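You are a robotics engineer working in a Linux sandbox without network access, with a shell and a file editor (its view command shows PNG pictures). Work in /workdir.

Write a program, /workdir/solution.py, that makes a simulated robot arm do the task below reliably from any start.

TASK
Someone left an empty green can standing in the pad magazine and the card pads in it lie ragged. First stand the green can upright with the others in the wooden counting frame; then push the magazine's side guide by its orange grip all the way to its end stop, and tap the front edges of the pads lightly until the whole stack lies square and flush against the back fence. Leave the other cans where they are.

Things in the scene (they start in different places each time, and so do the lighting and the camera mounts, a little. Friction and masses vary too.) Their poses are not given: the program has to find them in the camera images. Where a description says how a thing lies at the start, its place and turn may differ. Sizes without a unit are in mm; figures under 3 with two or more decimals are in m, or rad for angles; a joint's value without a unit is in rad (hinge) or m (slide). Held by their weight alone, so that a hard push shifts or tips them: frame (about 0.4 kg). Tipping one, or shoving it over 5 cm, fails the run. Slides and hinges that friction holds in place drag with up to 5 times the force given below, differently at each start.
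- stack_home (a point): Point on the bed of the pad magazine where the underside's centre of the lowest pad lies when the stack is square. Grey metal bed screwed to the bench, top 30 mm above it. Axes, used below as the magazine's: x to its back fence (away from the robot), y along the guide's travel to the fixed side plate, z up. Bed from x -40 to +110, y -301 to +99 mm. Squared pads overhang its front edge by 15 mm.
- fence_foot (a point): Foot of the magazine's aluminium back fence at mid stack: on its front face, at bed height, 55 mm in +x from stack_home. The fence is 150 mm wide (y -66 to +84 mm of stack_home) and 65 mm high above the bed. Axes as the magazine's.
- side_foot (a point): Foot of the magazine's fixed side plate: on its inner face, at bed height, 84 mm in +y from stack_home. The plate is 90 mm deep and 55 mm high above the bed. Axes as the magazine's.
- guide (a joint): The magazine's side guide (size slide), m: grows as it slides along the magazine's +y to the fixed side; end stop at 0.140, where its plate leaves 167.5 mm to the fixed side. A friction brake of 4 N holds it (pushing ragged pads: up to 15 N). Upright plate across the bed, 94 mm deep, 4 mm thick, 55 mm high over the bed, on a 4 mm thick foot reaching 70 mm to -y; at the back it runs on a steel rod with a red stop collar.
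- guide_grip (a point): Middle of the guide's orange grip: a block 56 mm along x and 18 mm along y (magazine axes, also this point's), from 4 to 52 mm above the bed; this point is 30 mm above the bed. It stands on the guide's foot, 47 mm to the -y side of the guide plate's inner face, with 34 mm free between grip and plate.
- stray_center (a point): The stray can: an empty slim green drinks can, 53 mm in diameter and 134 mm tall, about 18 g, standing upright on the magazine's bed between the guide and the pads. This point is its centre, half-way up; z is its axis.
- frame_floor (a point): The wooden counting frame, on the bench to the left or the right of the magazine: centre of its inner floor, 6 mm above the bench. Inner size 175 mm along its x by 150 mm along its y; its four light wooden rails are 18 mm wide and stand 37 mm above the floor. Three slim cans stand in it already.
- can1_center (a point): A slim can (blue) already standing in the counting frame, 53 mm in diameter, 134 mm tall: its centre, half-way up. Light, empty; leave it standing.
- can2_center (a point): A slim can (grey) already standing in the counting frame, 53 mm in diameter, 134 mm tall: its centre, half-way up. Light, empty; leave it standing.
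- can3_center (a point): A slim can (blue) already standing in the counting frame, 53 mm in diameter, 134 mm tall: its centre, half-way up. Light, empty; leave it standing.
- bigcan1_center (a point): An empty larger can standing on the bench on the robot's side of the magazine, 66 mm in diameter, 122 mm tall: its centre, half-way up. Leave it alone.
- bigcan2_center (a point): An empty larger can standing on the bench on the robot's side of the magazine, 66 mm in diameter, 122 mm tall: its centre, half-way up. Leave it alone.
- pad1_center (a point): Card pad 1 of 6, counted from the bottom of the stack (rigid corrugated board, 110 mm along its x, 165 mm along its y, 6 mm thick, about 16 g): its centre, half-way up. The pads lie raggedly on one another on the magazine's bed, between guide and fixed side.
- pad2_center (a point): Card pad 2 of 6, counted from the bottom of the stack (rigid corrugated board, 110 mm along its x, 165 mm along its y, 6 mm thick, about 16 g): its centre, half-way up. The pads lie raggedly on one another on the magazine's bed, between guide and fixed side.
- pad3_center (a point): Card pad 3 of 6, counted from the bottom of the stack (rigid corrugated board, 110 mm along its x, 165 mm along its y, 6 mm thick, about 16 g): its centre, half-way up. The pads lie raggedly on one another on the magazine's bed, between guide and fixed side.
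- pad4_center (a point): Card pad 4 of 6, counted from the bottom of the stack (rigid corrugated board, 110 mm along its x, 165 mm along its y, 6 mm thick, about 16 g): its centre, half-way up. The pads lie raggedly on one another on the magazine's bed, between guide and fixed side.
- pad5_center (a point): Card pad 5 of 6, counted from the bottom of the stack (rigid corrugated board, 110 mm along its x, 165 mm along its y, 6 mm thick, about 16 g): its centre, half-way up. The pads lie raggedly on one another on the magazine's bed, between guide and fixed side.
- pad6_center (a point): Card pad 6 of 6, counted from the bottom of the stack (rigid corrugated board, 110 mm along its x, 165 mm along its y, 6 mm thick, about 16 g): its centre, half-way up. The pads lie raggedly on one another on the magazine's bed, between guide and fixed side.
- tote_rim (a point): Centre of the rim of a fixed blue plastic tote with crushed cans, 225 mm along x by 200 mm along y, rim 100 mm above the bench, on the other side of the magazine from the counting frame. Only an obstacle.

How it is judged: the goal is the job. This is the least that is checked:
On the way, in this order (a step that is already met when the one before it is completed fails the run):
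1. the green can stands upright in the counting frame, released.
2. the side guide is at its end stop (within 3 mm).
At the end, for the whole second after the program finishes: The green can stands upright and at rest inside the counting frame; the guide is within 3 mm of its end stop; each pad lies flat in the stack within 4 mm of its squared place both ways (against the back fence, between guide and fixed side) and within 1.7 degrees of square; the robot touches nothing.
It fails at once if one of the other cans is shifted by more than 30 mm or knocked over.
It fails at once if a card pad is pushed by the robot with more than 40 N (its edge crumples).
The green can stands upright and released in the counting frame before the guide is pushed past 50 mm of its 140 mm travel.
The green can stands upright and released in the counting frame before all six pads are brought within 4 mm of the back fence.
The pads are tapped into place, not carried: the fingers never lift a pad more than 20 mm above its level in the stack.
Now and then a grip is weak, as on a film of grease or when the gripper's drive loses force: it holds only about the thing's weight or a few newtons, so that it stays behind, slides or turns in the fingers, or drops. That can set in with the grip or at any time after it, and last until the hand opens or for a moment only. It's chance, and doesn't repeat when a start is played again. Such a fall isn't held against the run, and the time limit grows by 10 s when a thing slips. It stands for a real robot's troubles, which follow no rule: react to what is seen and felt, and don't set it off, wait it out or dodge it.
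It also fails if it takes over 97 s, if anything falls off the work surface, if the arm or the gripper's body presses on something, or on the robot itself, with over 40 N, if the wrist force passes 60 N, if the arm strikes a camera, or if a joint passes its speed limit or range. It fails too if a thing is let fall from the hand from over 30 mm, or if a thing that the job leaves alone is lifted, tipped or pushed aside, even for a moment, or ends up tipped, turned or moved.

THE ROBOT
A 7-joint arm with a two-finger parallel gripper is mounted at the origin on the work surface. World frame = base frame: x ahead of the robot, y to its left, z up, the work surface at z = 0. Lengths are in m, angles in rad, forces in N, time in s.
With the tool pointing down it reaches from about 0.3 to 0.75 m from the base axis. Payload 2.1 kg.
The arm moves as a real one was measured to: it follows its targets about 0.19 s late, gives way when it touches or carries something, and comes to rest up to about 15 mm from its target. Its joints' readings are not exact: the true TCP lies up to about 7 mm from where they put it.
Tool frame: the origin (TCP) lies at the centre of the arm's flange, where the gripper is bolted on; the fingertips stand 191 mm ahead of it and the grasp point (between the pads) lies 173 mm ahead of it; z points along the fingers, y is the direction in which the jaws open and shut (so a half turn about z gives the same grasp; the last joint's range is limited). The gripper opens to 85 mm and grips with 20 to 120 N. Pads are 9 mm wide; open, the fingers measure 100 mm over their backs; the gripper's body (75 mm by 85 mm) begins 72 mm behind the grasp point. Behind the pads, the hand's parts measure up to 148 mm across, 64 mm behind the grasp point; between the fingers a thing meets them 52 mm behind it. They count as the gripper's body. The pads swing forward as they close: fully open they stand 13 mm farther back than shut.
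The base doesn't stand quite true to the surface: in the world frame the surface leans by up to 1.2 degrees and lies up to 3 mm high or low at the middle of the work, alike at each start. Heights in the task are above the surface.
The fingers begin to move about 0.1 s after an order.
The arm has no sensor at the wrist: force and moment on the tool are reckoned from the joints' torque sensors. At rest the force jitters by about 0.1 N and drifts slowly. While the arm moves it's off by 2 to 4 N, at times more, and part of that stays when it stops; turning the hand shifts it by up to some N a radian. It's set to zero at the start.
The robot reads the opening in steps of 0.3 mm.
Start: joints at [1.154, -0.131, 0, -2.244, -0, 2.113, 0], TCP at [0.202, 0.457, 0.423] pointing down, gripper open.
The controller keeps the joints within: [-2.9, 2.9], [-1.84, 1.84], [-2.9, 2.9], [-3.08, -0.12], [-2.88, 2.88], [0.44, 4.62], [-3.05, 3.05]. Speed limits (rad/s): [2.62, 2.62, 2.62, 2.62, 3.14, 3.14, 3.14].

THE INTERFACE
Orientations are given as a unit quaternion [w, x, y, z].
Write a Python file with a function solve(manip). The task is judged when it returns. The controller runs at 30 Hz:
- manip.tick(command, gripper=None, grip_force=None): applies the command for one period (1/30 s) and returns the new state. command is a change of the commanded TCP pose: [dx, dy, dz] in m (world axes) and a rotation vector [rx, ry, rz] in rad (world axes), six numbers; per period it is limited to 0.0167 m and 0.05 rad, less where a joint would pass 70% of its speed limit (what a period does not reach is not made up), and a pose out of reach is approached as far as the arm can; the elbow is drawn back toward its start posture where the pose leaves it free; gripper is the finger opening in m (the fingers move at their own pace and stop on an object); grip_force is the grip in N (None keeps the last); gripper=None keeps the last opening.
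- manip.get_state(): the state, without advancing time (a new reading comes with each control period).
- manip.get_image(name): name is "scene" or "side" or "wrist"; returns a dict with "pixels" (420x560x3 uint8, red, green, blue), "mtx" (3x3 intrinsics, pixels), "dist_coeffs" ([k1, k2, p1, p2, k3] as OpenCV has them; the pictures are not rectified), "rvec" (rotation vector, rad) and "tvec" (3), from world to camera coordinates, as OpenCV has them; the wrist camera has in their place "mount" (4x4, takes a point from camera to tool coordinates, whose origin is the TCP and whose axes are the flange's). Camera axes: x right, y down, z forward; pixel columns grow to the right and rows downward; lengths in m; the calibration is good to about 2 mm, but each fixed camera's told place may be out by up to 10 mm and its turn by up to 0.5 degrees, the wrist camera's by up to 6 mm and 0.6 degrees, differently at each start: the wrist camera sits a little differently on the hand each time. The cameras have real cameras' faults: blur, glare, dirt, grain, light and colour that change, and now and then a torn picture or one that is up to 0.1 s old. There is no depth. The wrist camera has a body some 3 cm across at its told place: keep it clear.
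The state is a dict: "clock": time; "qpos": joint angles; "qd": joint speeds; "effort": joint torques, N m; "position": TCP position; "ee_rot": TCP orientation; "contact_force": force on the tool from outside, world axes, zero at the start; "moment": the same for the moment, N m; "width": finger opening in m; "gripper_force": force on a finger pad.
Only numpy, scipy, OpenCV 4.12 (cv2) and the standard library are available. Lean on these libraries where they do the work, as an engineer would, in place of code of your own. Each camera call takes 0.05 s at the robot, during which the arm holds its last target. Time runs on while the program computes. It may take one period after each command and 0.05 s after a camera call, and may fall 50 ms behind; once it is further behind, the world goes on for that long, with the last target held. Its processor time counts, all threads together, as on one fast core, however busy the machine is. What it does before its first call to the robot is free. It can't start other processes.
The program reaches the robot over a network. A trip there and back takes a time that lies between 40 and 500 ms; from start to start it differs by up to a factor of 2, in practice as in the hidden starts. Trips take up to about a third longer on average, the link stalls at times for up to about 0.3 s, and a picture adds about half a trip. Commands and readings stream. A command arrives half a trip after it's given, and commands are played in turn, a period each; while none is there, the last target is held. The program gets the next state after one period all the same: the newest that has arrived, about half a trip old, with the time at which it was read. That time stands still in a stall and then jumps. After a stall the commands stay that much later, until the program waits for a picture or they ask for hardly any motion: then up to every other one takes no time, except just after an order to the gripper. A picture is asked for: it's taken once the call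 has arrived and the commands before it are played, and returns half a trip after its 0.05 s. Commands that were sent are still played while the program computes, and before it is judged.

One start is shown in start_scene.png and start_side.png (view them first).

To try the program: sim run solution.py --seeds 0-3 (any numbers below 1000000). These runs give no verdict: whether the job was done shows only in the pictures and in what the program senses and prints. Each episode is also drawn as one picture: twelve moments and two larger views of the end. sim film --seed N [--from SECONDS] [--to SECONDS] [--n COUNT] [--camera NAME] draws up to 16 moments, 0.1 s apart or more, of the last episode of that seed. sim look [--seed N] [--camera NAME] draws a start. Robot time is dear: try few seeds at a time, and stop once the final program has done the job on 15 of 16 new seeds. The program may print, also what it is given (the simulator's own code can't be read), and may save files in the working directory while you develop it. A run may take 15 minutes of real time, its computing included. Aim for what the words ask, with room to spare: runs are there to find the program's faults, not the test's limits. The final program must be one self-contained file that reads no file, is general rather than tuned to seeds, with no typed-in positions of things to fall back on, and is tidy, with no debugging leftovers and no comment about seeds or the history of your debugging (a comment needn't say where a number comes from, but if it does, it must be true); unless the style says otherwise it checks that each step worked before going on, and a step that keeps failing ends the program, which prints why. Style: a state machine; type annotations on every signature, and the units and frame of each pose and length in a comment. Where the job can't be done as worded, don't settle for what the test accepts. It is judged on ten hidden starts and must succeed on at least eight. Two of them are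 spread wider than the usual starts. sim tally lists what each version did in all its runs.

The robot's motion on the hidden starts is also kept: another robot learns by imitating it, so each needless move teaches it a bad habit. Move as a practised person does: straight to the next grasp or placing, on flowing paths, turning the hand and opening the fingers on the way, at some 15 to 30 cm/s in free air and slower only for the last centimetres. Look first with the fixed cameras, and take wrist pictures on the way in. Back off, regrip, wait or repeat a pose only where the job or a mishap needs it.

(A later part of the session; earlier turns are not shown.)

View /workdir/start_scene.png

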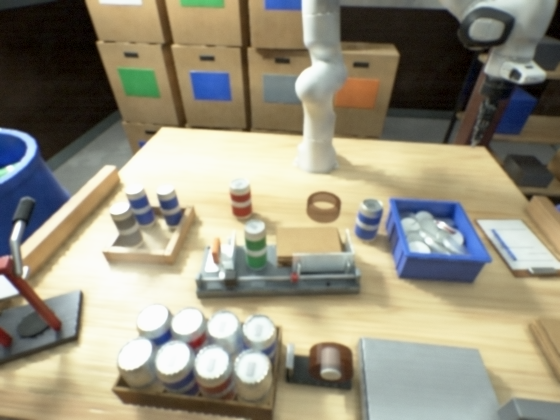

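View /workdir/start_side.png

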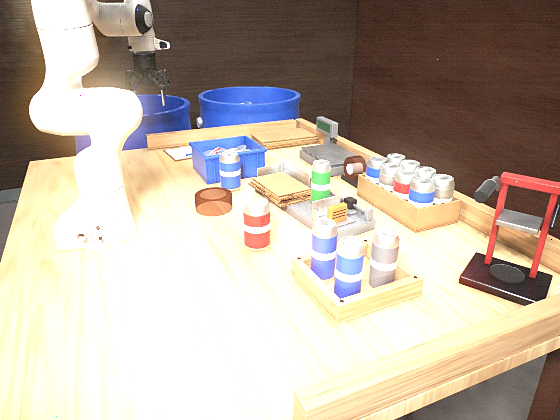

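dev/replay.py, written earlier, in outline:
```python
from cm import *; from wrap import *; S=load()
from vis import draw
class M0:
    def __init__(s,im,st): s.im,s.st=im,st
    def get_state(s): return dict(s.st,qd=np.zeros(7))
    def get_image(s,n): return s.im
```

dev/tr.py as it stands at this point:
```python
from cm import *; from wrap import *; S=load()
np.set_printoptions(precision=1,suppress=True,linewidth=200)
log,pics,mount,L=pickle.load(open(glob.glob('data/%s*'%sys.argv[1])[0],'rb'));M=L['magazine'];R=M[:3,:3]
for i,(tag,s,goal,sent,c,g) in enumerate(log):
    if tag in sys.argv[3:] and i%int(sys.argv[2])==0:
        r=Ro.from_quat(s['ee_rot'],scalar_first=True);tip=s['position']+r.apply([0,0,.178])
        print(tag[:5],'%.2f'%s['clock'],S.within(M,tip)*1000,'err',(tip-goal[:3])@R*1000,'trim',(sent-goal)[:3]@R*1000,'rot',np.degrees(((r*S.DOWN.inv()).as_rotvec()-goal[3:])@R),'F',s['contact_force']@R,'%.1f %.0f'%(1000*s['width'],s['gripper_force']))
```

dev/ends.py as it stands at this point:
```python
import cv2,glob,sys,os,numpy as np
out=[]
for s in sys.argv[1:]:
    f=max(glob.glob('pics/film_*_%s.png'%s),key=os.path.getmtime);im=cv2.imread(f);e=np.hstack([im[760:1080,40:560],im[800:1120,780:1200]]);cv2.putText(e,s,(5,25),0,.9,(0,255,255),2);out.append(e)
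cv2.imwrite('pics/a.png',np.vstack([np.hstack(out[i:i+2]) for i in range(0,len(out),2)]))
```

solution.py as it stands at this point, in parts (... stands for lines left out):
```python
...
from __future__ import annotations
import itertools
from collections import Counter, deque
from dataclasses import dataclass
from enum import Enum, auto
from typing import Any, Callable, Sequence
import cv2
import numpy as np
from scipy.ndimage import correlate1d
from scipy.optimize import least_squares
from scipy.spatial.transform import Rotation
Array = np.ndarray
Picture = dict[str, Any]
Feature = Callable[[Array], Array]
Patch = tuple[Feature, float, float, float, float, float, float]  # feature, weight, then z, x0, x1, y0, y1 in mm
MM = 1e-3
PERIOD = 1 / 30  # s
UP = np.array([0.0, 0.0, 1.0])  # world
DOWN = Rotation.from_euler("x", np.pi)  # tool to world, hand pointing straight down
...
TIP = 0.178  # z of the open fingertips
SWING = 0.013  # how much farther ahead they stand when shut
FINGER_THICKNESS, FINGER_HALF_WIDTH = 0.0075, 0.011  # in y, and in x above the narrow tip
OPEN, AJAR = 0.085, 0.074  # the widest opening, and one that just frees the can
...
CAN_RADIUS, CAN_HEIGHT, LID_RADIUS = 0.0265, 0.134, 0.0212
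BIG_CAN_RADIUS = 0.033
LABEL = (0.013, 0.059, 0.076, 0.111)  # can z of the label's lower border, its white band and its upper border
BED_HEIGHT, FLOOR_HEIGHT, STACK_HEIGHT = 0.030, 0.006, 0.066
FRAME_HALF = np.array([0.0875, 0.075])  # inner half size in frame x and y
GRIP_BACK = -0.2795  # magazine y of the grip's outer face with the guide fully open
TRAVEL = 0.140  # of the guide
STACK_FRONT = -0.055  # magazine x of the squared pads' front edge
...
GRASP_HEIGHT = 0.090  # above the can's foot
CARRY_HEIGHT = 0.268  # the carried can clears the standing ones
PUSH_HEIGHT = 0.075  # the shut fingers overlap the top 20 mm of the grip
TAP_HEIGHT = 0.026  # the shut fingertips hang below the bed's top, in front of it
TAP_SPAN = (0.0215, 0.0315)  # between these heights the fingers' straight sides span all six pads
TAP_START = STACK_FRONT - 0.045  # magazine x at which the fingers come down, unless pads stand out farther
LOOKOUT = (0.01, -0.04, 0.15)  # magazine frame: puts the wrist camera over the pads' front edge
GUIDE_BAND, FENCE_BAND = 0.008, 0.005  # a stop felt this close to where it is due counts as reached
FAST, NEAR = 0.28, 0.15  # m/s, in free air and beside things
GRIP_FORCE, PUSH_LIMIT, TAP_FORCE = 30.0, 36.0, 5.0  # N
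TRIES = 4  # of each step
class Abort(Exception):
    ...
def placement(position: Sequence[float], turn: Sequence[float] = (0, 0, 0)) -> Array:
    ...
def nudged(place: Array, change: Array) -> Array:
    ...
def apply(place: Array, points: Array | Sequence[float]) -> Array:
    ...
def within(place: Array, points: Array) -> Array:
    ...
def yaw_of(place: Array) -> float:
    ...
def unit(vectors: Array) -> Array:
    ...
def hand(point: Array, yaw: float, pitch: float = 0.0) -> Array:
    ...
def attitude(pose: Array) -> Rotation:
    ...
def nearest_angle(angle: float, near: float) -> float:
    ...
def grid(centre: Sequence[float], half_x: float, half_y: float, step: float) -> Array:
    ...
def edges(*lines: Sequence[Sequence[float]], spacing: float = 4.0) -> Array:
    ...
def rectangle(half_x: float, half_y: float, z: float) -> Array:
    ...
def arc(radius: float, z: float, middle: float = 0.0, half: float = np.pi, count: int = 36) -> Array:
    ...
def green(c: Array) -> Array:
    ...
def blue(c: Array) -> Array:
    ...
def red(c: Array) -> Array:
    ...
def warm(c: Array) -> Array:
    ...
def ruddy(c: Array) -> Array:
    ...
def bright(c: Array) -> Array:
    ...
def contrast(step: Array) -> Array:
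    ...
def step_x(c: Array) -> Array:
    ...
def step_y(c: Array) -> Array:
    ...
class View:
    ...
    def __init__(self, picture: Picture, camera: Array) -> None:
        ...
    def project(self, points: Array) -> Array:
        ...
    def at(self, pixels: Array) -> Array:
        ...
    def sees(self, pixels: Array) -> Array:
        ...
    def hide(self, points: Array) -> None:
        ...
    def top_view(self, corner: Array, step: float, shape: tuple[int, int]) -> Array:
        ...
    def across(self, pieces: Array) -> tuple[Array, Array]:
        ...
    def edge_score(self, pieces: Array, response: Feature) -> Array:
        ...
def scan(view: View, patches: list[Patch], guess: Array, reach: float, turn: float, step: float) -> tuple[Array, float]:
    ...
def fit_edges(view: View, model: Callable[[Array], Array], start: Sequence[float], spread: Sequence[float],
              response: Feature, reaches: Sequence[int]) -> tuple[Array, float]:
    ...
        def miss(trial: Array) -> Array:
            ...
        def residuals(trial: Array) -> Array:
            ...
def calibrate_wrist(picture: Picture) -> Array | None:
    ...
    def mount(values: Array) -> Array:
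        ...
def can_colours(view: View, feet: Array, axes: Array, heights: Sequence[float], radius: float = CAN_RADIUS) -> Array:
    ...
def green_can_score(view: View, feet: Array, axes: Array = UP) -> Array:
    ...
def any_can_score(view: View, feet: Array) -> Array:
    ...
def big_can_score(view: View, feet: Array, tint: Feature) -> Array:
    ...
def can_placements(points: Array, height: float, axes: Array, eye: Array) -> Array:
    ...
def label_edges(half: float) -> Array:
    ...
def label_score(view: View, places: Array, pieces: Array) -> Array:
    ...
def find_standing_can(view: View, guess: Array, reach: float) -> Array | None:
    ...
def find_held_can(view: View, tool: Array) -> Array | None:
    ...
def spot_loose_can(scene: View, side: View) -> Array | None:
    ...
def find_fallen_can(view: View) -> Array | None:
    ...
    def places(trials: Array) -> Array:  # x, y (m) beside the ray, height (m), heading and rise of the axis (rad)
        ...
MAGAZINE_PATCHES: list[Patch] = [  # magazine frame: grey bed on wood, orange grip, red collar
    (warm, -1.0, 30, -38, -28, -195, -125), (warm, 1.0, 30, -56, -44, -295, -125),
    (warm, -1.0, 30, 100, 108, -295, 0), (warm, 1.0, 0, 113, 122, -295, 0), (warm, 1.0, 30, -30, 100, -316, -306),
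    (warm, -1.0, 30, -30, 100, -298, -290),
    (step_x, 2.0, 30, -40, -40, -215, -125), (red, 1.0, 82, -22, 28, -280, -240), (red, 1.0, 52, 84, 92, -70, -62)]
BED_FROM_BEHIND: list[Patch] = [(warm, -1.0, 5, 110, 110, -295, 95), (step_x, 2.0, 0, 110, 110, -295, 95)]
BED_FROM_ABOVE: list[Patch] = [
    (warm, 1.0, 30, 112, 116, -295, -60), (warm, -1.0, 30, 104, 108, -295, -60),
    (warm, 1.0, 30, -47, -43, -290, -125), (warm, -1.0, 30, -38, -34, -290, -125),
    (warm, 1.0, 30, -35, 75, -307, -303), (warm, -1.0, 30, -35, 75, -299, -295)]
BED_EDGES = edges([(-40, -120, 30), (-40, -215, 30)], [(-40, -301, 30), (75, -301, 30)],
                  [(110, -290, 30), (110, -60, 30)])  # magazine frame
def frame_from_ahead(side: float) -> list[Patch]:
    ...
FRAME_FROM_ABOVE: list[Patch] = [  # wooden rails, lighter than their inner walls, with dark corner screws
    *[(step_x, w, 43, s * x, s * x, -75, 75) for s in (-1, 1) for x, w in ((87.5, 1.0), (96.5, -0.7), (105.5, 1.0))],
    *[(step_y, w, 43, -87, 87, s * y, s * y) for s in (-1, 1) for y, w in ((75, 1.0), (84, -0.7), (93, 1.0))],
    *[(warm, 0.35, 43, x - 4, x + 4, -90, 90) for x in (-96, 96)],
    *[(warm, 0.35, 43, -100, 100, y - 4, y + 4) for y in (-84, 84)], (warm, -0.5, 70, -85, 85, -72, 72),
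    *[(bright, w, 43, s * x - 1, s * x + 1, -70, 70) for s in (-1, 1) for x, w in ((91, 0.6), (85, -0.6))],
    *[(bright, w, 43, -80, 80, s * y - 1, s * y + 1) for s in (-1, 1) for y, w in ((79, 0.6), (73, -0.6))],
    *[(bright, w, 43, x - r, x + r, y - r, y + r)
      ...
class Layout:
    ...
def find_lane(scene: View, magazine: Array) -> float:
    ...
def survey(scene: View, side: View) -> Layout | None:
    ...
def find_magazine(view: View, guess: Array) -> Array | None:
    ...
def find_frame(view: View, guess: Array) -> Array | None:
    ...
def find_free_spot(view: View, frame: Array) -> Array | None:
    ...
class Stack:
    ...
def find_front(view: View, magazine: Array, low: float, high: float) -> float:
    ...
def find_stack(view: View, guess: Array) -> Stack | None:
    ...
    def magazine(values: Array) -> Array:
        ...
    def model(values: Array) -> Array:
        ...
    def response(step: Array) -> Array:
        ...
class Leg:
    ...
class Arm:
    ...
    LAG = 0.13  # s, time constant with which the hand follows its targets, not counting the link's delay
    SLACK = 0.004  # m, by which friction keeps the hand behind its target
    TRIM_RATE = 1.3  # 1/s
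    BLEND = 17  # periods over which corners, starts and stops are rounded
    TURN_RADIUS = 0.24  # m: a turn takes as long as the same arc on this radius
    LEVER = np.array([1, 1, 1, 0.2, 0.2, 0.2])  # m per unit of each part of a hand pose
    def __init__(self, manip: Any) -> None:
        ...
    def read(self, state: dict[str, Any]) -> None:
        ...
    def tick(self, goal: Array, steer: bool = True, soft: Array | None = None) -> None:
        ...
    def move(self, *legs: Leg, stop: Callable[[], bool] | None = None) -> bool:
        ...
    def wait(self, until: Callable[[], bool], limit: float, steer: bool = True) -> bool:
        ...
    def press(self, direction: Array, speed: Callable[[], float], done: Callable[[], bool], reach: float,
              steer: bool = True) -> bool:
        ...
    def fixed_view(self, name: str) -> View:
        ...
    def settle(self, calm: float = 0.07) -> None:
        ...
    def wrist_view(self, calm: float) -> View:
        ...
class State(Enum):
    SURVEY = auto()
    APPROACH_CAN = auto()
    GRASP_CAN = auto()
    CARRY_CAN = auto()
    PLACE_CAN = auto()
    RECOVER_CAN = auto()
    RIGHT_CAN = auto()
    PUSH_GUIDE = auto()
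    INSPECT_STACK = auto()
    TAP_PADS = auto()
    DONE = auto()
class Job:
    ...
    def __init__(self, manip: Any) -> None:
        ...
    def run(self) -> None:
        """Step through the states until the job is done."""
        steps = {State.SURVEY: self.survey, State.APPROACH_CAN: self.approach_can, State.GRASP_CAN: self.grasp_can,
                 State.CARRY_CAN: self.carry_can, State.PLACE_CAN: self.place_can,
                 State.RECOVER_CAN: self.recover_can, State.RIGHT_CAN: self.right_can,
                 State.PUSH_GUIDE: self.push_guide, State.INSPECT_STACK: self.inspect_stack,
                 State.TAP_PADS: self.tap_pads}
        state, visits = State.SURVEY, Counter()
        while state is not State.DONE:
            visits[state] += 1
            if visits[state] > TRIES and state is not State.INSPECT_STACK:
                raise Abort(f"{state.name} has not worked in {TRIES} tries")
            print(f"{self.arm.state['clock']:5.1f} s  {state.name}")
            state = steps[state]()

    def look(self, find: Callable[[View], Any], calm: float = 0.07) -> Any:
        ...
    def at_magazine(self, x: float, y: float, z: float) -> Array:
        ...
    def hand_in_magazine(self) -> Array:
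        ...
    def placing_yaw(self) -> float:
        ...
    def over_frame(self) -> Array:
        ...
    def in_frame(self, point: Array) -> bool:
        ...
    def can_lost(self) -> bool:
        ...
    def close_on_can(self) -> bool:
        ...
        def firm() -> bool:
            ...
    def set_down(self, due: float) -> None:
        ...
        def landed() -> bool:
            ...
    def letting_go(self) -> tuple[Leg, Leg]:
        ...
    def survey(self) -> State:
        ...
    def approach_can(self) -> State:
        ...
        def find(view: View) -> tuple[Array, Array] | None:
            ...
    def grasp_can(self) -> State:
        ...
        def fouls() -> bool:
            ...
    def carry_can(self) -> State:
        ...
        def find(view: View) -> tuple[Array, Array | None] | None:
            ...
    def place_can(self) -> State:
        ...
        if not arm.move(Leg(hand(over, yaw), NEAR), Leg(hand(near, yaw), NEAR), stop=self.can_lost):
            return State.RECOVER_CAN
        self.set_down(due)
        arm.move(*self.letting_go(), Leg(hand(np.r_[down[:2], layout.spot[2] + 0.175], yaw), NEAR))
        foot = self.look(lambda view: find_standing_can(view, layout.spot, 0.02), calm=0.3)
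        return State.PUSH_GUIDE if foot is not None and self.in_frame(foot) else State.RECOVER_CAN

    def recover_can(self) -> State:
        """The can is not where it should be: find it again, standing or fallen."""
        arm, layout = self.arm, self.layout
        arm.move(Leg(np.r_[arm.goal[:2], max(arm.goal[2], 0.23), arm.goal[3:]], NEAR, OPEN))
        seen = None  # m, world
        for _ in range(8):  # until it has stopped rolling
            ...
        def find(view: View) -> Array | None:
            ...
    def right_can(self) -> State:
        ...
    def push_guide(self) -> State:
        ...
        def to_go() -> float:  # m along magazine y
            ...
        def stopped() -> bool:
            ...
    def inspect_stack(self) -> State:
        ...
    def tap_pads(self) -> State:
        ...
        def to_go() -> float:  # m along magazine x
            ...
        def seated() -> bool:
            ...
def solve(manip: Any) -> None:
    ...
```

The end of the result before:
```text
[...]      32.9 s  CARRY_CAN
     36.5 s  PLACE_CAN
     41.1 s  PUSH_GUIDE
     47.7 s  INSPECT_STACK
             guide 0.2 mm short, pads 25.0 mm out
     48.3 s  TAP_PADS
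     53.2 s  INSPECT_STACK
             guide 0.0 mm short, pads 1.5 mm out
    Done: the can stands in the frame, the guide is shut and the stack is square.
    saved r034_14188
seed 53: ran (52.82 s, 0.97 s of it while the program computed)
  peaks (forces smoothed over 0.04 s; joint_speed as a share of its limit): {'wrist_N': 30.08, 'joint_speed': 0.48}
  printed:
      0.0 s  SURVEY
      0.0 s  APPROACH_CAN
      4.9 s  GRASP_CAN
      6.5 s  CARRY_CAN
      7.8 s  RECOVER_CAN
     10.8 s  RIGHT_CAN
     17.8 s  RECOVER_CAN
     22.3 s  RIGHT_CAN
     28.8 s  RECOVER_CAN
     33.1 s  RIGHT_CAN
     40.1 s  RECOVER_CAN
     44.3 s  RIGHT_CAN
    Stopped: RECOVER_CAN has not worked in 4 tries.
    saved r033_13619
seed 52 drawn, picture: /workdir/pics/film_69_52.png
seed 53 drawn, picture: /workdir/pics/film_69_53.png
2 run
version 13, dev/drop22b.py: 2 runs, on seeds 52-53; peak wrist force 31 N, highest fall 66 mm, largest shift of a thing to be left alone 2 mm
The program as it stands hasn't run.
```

```bash
cd /workdir && python3 - <<'E'
import sys;sys.path.insert(0,'dev')
from replay import *
np.set_printoptions(precision=3,suppress=True,linewidth=200)
log,pics,mount,L=pickle.load(open(glob.glob('data/r033*')[0],'rb'))
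out=[]
for p in pics:
    if p[0]=='recover_can' and p[1]=='wrist':
        a,v=wv(p,mount);c=S.find_fallen_can(v);v.pixels=np.uint8(np.clip(v.pixels*(220/np.percentile(v.pixels,97)),0,255));print(S.within(L['magazine'],c[:3,3]),c[:3,2]);out.append(cv2.resize(draw(v,S.apply(c,np.concatenate([S.arc(.0265,z) for z in (0,.09,.134)]))),None,fx=.7,fy=.7,interpolation=cv2.INTER_AREA))
cv2.imwrite('pics/a.png',grid(out,2))
E
python3 dev/tr.py r033 8 right_can | cut -c1-150 | sed -n '8,52p'; python3 dev/tr.py r034 8 right_can | cut -c1-150 | sed -n '14,56p'
```

View /workdir/pics/a.png

```text
[ 0.174 -0.254  0.031] [0.161 0.987 0.02 ]
[ 0.173 -0.255  0.031] [0.162 0.987 0.011]
[ 0.172 -0.255  0.033] [0.167 0.986 0.002]
[ 0.173 -0.255  0.033] [ 0.164  0.987 -0.004]
right 12.93 [ 196.2 -182.9  204.9] err [-3.4  1.6  3.1] trim [-9.2  4.4  2.5] rot [-4.2  6.5 15.4] F [ 3.7 -2.1  2.2] 85.1 0
right 13.21 [ 194.9 -178.8  204. ] err [-6.2  2.2  6.1] trim [-8.7  3.   2.8] rot [-7.2  7.5 15.4] F [ 2.6 -2.6  1.7] 85.1 0
right 13.47 [ 193.2 -174.1  200.7] err [-9.6  3.3  6.7] trim [-7.7  1.4  2.3] rot [-9.7  8.7 16.2] F [ 2.4 -3.2  1.7] 85.1 0
right 13.74 [ 189.8 -170.3  195.5] err [-14.4   3.7   5.2] trim [-6.2 -0.3  2.3] rot [-13.5  11.5  15.9] F [ 3.5 -3.7  2. ] 85.1 0
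right 14.01 [ 190.7 -168.4  192.2] err [-14.2   4.2   3.5] trim [-4.3 -2.2  2.2] rot [-18.2  13.2   9.9] F [ 1.9 -3.6  0.8] 85.1 0
right 14.28 [ 197.6 -169.3  188.3] err [-7.3  3.3 -0.5] trim [-3.4 -2.9  2.1] rot [-21.5  13.    4.3] F [ 1.8 -3.4  0.6] 85.1 0
right 14.54 [ 202.3 -171.2  186.8] err [-2.6  1.4 -1.9] trim [-3.3 -3.   2.2] rot [-22.2  12.4   3.6] F [ 1.2 -3.1  0.9] 85.1 0
right 14.80 [ 202.5 -172.3  188.6] err [-2.4  0.3  8. ] trim [-3.1 -4.7  1.6] rot [-22.5  12.2   3.4] F [ 2.5 -3.1  1.6] 85.1 0
right 15.07 [ 201.6 -174.   186.6] err [-3.3 -1.4 31.2] trim [-2.8 -5.7  1.3] rot [-22.8  12.2   3.1] F [ 1.9 -3.6  2. ] 85.1 0
right 15.34 [ 197.  -174.8  167.1] err [-7.9 -2.2 38.3] trim [-1.4 -5.2  1.1] rot [-23.9  13.2   2.5] F [ 2.  -3.3  2.6] 85.1 0
right 15.61 [ 198.  -174.6  139.6] err [-6.9 -2.  37.5] trim [ 0.8 -4.7  1.2] rot [-24.3  13.5   2.2] F [ 2.3 -3.   1.2] 85.1 0
right 15.88 [ 201.6 -175.1  115.6] err [-3.3 -2.5 40.2] trim [ 2.3 -4.1  1.2] rot [-24.2  13.    2.1] F [-4.6  2.1 15.3] 85.1 8
right 16.14 [ 201.7 -174.4  114.8] err [-3.2 -1.8 55.7] trim [ 3.3 -3.5 -0.6] rot [-24.6  12.4   1.6] F [-5.3  1.7 20.6] 85.1 10
right 16.41 [ 201.8 -174.1  113.8] err [-3.1 -1.5 41.5] trim [ 4.3 -2.9  3.4] rot [-24.9  11.8   1.2] F [-8.   3.2 28.7] 85.1 14
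right 16.67 [ 202.  -174.1  114.3] err [-2.9 -1.6 15.6] trim [ 5.2 -2.5  2.2] rot [-24.9  11.7   1.2] F [-7.3  1.7 21.4] 85.1 10
right 16.94 [ 202.2 -174.4  115.4] err [ -2.7  -1.8 -10. ] trim [ 6.  -2.   0.5] rot [-24.5  12.    1.3] F [-4.6 -0.2  9.9] 85.1 4
right 17.21 [ 206.6 -176.8  118.1] err [  1.6  -4.2 -34. ] trim [ 6.5 -1.3  0.4] rot [-23.3  11.9   2.2] F [ 2.2 -4.2  1.6] 85.1 0
right 17.47 [ 213.8 -178.6  138.2] err [  8.9  -6.1 -39.9] trim [5.3 0.1 0.5] rot [-21.9  11.    2.9] F [ 2.3 -2.7  1.9] 85.1 0
right 17.74 [ 215.1 -177.6  167.6] err [ 10.2  -5.  -21. ] trim [3.1 1.8 0.5] rot [-21.3  10.7   3. ] F [ 2.3 -2.9  1.7] 85.1 0
right 22.64 [ 187.7 -206.3  225.6] err [-1.7  1.2 -1.1] trim [-2.2  3.1 -0.9] rot [-0.4  0.6  1.7] F [2.4 0.  1.5] 85.1 0
right 22.91 [ 187.4 -206.6  225.4] err [-3.3 -2.   2. ] trim [-1.   4.2 -2.1] rot [0.7 2.7 9.5] F [ 3.  -0.9  0. ] 85.1 0
right 23.17 [ 196.1 -205.9  219.7] err [ 3.9 -4.8  0.3] trim [-0.4  5.9 -3.7] rot [ 1.2  3.5 12.5] F [ 2.1 -1.8  1.6] 85.1 0
right 23.43 [ 202.6 -201.2  211.4] err [ 8.9 -3.6 -4.2] trim [-1.5  7.3 -2.1] rot [ 0.5  3.6 12.9] F [ 3.  -0.7  0.6] 85.1 0
right 23.71 [ 203.7 -193.7  210. ] err [ 8.5  0.4 -1.7] trim [-3.1  7.5 -0.1] rot [-0.1  3.7 12.5] F [ 3.3 -3.3  1.4] 85.1 0
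right 23.98 [ 202.5 -187.9  208.6] err [5.7 2.7 0.9] trim [-4.9  6.6  1.2] rot [-1.   4.3 12.5] F [ 4.  -2.4  0.8] 85.1 0
right 24.24 [ 200.  -184.3  205.4] err [1.8 2.8 1.6] trim [-6.1  5.3  2. ] rot [-3.5  5.5 12.5] F [ 1.3 -3.3  1.9] 85.1 0
right 24.50 [ 197.9 -180.9  202.7] err [-1.9  2.7  2.8] trim [-6.5  3.9  2.6] rot [-6.3  6.9 13. ] F [ 3.6 -1.6  1.8] 85.1 0
right 24.76 [ 198.3 -177.   203. ] err [-3.   3.1  7. ] trim [-6.3  2.4  2.6] rot [-8.9  7.4 13.7] F [ 3.1 -2.9  2.1] 85.1 0
right 25.03 [ 191.9 -172.   196.5] err [-10.8   4.7   4.4] trim [-5.2  0.7  2.3] rot [-12.3  10.   13.8] F [ 3.3 -2.3  1.8] 85.1 0
right 25.30 [ 191.1 -169.7  193.1] err [-13.    4.    4.4] trim [-3.7 -1.   2.3] rot [-16.5  12.8  12.6] F [ 3.2 -2.9  2.8] 85.1 0
right 25.57 [ 195.3 -169.4  189.7] err [-9.   3.7  1.6] trim [-1.5 -2.8  2.1] rot [-21.1  13.4   5.8] F [ 2.  -3.4  2. ] 85.1 0
right 25.84 [ 202.7 -172.   186. ] err [-1.7  1.1 -2.1] trim [-1.5 -2.8  2.1] rot [-22.4  12.7   3.9] F [ 3.3 -4.1  1.1] 85.1 0
right 26.11 [ 203.9 -172.6  187.2] err [-0.4  0.5  1.6] trim [-1.6 -3.6  2.2] rot [-22.5  12.5   3.7] F [ 2.2 -2.7  2.2] 85.1 0
right 26.38 [ 203.2 -173.1  185.8] err [-1.2 -0.  21.1] trim [-2.1 -5.5  1.6] rot [-22.8  12.5   3.4] F [ 1.7 -3.6  3.5] 85.1 0
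right 26.64 [ 198.4 -174.8  167.8] err [-5.9 -1.7 29.8] trim [-1.5 -5.5  1.7] rot [-24.1  13.3   2.8] F [ 2.4 -4.2  1.9] 85.1 0
right 26.91 [ 198.2 -175.3  145.7] err [-6.1 -2.2 34.4] trim [ 0.4 -4.9  1.6] rot [-24.7  13.6   2.5] F [ 3.6 -4.   1.4] 85.1 0
right 27.18 [ 201.9 -175.6  119.7] err [-2.4 -2.5 35. ] trim [ 1.7 -4.3  1.7] rot [-24.5  13.2   2.4] F [ 2.  -4.4  1.1] 85.1 0
right 27.43 [ 202.7 -175.5  115. ] err [-1.6 -2.4 34.4] trim [ 2.2 -3.5  1.8] rot [-24.8  12.6   1.9] F [-3.7  1.3 17.2] 85.1 8
right 27.71 [ 202.9 -175.3  114.8] err [-1.5 -2.2 13.4] trim [ 2.7 -2.7  5.9] rot [-24.9  12.3   1.7] F [-4.1  1.2 16.9] 85.1 8
right 27.98 [ 203.1 -175.4  116. ] err [ -1.2  -2.3 -12.1] trim [ 3.1 -2.1  4.4] rot [-24.8  12.3   1.6] F [-1.9 -1.9  4.7] 85.1 2
right 28.24 [ 206.4 -176.8  123.4] err [  2.1  -3.7 -31.3] trim [ 3.1 -1.3  4.3] rot [-23.8  12.    1.9] F [ 2.8 -3.   1.7] 85.1 0
right 28.50 [ 212.1 -177.6  148.7] err [  7.8  -4.5 -31.3] trim [ 1.7 -0.1  4.2] rot [-22.3  11.    2.3] F [ 3.1 -2.5  1.7] 85.1 0
right 28.77 [ 210.8 -176.2  176.2] err [  6.5  -3.1 -11.9] trim [-0.6  1.1  4.4] rot [-22.2  11.2   2.5] F [ 3.4 -4.8  2. ] 85.1 0
right 33.21 [ 186.7 -206.7  226.3] err [-2.5  1.4 -1. ] trim [-3.5  3.3 -0.3] rot [-0.6  0.   0.2] F [ 3.6 -0.5  2.5] 85.1 0
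right 33.58 [ 186.7 -206.6  226.4] err [-3.   0.4  0.3] trim [-2.4  3.3 -0.5] rot [-0.3  0.9  3.6] F [ 3.5 -0.2  1.9] 85.1 0
right 14.48 [-138.1 -190.9   91.1] err [ 1.5 -9.7 38. ] trim [-3.8 -6.5 -3.3] rot [-15.   -2.3   2.7] F [ 0.3 -0.3 -1.4] 85.1 0
right 14.75 [-139.7 -187.    62. ] err [-0.1 -5.8 31.7] trim [-4.  -4.4 -3.4] rot [-14.4  -1.7   2. ] F [ 1.7 -0.4 -1.6] 85.1 0
right 15.02 [-140.5 -185.1   38.9] err [-1.  -3.8 12.5] trim [-3.7 -2.8 -3.2] rot [-14.2  -1.    1.6] F [ 0.9 -0.3 -0.7] 85.1 0
right 15.28 [-139.  -183.5   34.4] err [ 0.5 -2.3  8. ] trim [-3.6 -1.7 -4.2] rot [-14.1  -1.1   1.3] F [ 1.6 -0.2  0.6] 85.1 0
right 15.55 [-139.4 -181.5   33.1] err [ 0.1 -0.3  6.7] trim [-3.8 -1.2 -6.6] rot [-13.8  -1.1   1.3] F [ 1.9  0.5 -0.3] 85.1 0
right 15.82 [-140.2 -180.6   30.2] err [-0.7  0.6  3.8] trim [-3.7 -1.3 -8.4] rot [-13.8  -1.1   1.3] F [ 2.2 -0.  -0.4] 85.1 0
right 16.08 [-140.3 -180.5   28. ] err [-0.7  0.7  1.6] trim [-3.4 -1.5 -9.4] rot [-13.8  -1.1   1.3] F [ 2.5 -0.4 -0.4] 56.7 0
right 16.35 [-139.3 -181.2   28.4] err [ 0.3 -0.  -5.9] trim [-3.4 -1.6 -5.9] rot [-13.9  -1.4   1.3] F [1.5 0.6 0.5] 50.6 33
right 16.61 [-134.7 -182.3   39.3] err [  5.3  -1.5 -40.5] trim [-3.6 -1.5 -1.8] rot [-14.5  -2.2   1.8] F [ 1.   0.7 -2. ] 50.6 33
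right 16.88 [-123.3 -180.1   95.4] err [ 17.2   0.5 -37.7] trim [-5.1 -1.1 -1.8] rot [-14.   -2.9   1.8] F [ 2.6 -0.4  0.6] 50.6 33
right 17.14 [-151.4 -160.5   94. ] err [-10.5  19.7 -92.4] trim [-5.9 -2.1 -1.8] rot [-11.1   4.9   1.7] F [ 1.  -0.1 -1.4] 50.6 33
right 17.42 [-143.9 -175.3  150.4] err [ -2.6   4.6 -88.9] trim [-4.3 -3.1 -0.4] rot [-13.3   1.5   1.9] F [ 0.6 -0.4 -1.8] 50.6 33
right 17.68 [-138.5 -179.   206.6] err [ -2.8  -0.2 -61. ] trim [-3.  -3.4  0.4] rot [-12.6  -5.5   4.3] F [ 1.5 -0.4 -1.2] 50.6 33
right 17.95 [-135.4 -176.9  244.2] err [-11.6  -0.1 -24.3] trim [-1.5 -3.5  0. ] rot [-10.3 -11.9   6.8] F [0.5 1.5 0.1] 50.6 33
right 18.21 [-124.2 -181.8  253.7] err [-12.7  -7.  -14.8] trim [-2.3 -3.5  0.9] rot [ -9.2 -14.5   7. ] F [ 0.5  0.8 -1.8] 50.6 33
right 18.48 [-111.  -181.4  256. ] err [-11.7  -8.6 -12.5] trim [-3.7 -2.1  2.6] rot [ -5.5 -14.4   6.2] F [ 1.   0.4 -1.2] 50.6 33
right 18.74 [ -99.7 -175.6  258.3] err [-12.7  -4.8 -10.2] trim [-5.2 -1.1  4.5] rot [  0.1 -14.2   6.1] F [ 1.   1.3 -0.2] 50.6 33
right 19.02 [ -87.6 -170.7  261.4] err [-12.7  -2.   -7.1] trim [-6.5 -1.   6.4] rot [  6.4 -13.4   6. ] F [ 1.7  1.5 -0.3] 50.6 33
right 19.24 [ -77.1 -168.2  264.8] err [-14.5  -1.5  -3.7] trim [-7.6 -1.4  7.7] rot [ 12.3 -14.4   6.9] F [ 1.4  1.1 -0.1] 50.6 33
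right 19.55 [ -61.9 -167.9  270. ] err [-11.5  -3.2   1.6] trim [-8.7 -1.4  8. ] rot [ 20.5 -12.8   6.8] F [ 0.9  0.8 -1. ] 50.6 33
right 19.82 [ -50.3 -167.1  271.3] err [-12.1  -4.4   2.8] trim [-9.9 -1.3  7.3] rot [ 28.1 -12.7   8. ] F [ 1.7 -0.9  0.1] 50.6 33
right 20.08 [ -40.  -168.1  269. ] err [-14.1  -7.4   0.5] trim [-10.7  -0.5   6.9] rot [ 35.5 -13.1   9.7] F [0.9 0.6 1.6] 50.6 33
right 20.34 [ -28.1 -165.4  268.5] err [-14.4  -6.7   0. ] trim [-11.3   0.6   6.9] rot [ 44.2 -14.1  11.8] F [ 0.6  0.1 -0.5] 50.6 33
right 20.62 [ -15.3 -162.5  269.2] err [-8.9 -4.9  0.7] trim [-12.1   1.5   6.8] rot [ 53.2 -12.   12.2] F [ 0.8 -0.  -0.1] 50.6 33
right 20.88 [  -6.  -161.9  268.6] err [ 0.1 -4.4  0.1] trim [-12.7   2.2   6.6] rot [58.6 -7.4 10.5] F [ 2.3  0.2 -0.3] 50.6 33
right 21.15 [  -4.1 -159.9  268.1] err [ 1.9 -2.4 -0.4] trim [-12.7   2.2   6.6] rot [59.4 -6.5 10.4] F [ 0.2  1.1 -0.6] 50.6 33
right 21.42 [  -3.7 -158.8  268.1] err [ 2.3 -1.3 -0.4] trim [-12.7   2.2   6.6] rot [59.3 -6.5 10.4] F [ 0.3  0.3 -1.1] 50.6 33
right 21.68 [  -3.7 -159.1  268.1] err [ 2.3 -1.6 -0.4] trim [-12.7   2.2   6.6] rot [59.3 -6.5 10.4] F [ 0.3 -0.1 -1.4] 50.6 33
right 21.94 [  -3.6 -159.1  268. ] err [ 2.4 -1.6  1.7] trim [-13.3   2.5   5.6] rot [59.3 -6.4 10.4] F [ 0.2 -0.  -1.6] 50.6 33
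right 22.22 [  -4.1 -158.6  267.7] err [ 2.  -1.1 29.3] trim [-17.5   2.4   2.7] rot [59.2 -6.3 10.4] F [ 0.8 -0.1 -1.2] 50.6 33
right 22.48 [  -6.9 -156.6  254. ] err [-0.8  0.9 55.5] trim [-18.2   2.4   2.7] rot [59.2 -4.6 11. ] F [0.8 2.1 0.7] 50.6 33
right 22.74 [  -8.1 -156.2  216. ] err [-2.   1.3 57.5] trim [-17.8   2.2   2.7] rot [59.4 -3.5 11.3] F [1.6 0.4 0.8] 50.6 33
right 23.02 [  -7.1 -155.5  173.5] err [-1.1  2.  42.8] trim [-17.4   1.8   2.6] rot [59.3 -3.4 11.3] F [1.4 0.9 0.4] 50.6 33
right 23.28 [  -8.3 -154.5  141. ] err [-2.2  3.  14.8] trim [-16.9   1.    2.4] rot [59.1 -3.3 11.2] F [ 1.9  1.3 -0.6] 50.6 33
right 23.54 [  -8.4 -154.5  133.3] err [-2.3  3.  17.8] trim [-16.1  -0.1   2.4] rot [59.  -3.4 11. ] F [0.8 0.8 0.5] 50.6 33
right 23.77 [  -6.6 -155.6  128.5] err [-0.6  1.9 23.7] trim [-15.6  -0.9   2.4] rot [58.8 -4.2 10.7] F [1.4 1.2 0.6] 50.6 33
right 24.08 [  -7.  -156.1  115.6] err [-1.   1.4 21.5] trim [-15.4  -1.4   2.4] rot [58.5 -4.5 10.4] F [ 1.6 -0.2  1.1] 50.6 33
right 24.35 [  -6.3 -156.   114.7] err [-0.2  1.5 31.2] trim [-15.3  -1.9   2.4] rot [58.5 -4.4 10.5] F [-0.3 -0.3 12.2] 50.6 33
right 24.61 [  -6.  -155.6  114.4] err [ 0.1  1.8 24. ] trim [-15.3  -1.9   5.8] rot [58.6 -4.2 10.6] F [-1.6 -0.7 17.1] 50.6 33
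right 24.88 [  -5.8 -155.4  114.7] err [0.3 2.3 4.6] trim [-15.3  -2.   10.4] rot [58.6 -4.1 10.7] F [-1.2 -0.5 11. ] 50.6 33
right 25.14 [  -3.6 -157.3  116.6] err [ 2.5 10.3 -4.8] trim [-15.3  -4.4   9.5] rot [58.5 -4.7 10.9] F [ 0.6 -0.4  1. ] 50.6 33
right 25.42 [  -0.4 -165.8  122.7] err [  5.9  23.5 -13.4] trim [-16.2  -5.8   8. ] rot [58.4 -6.1 11.1] F [ 2.4  0.6 -0.5] 73.9 0
right 25.68 [  -0.7 -188.9  135.9] err [  5.7  21.6 -16.1] trim [-17.9  -5.7   7.8] rot [58.5 -6.5 11.1] F [ 2.4 -0.6  0.1] 73.9 0
```

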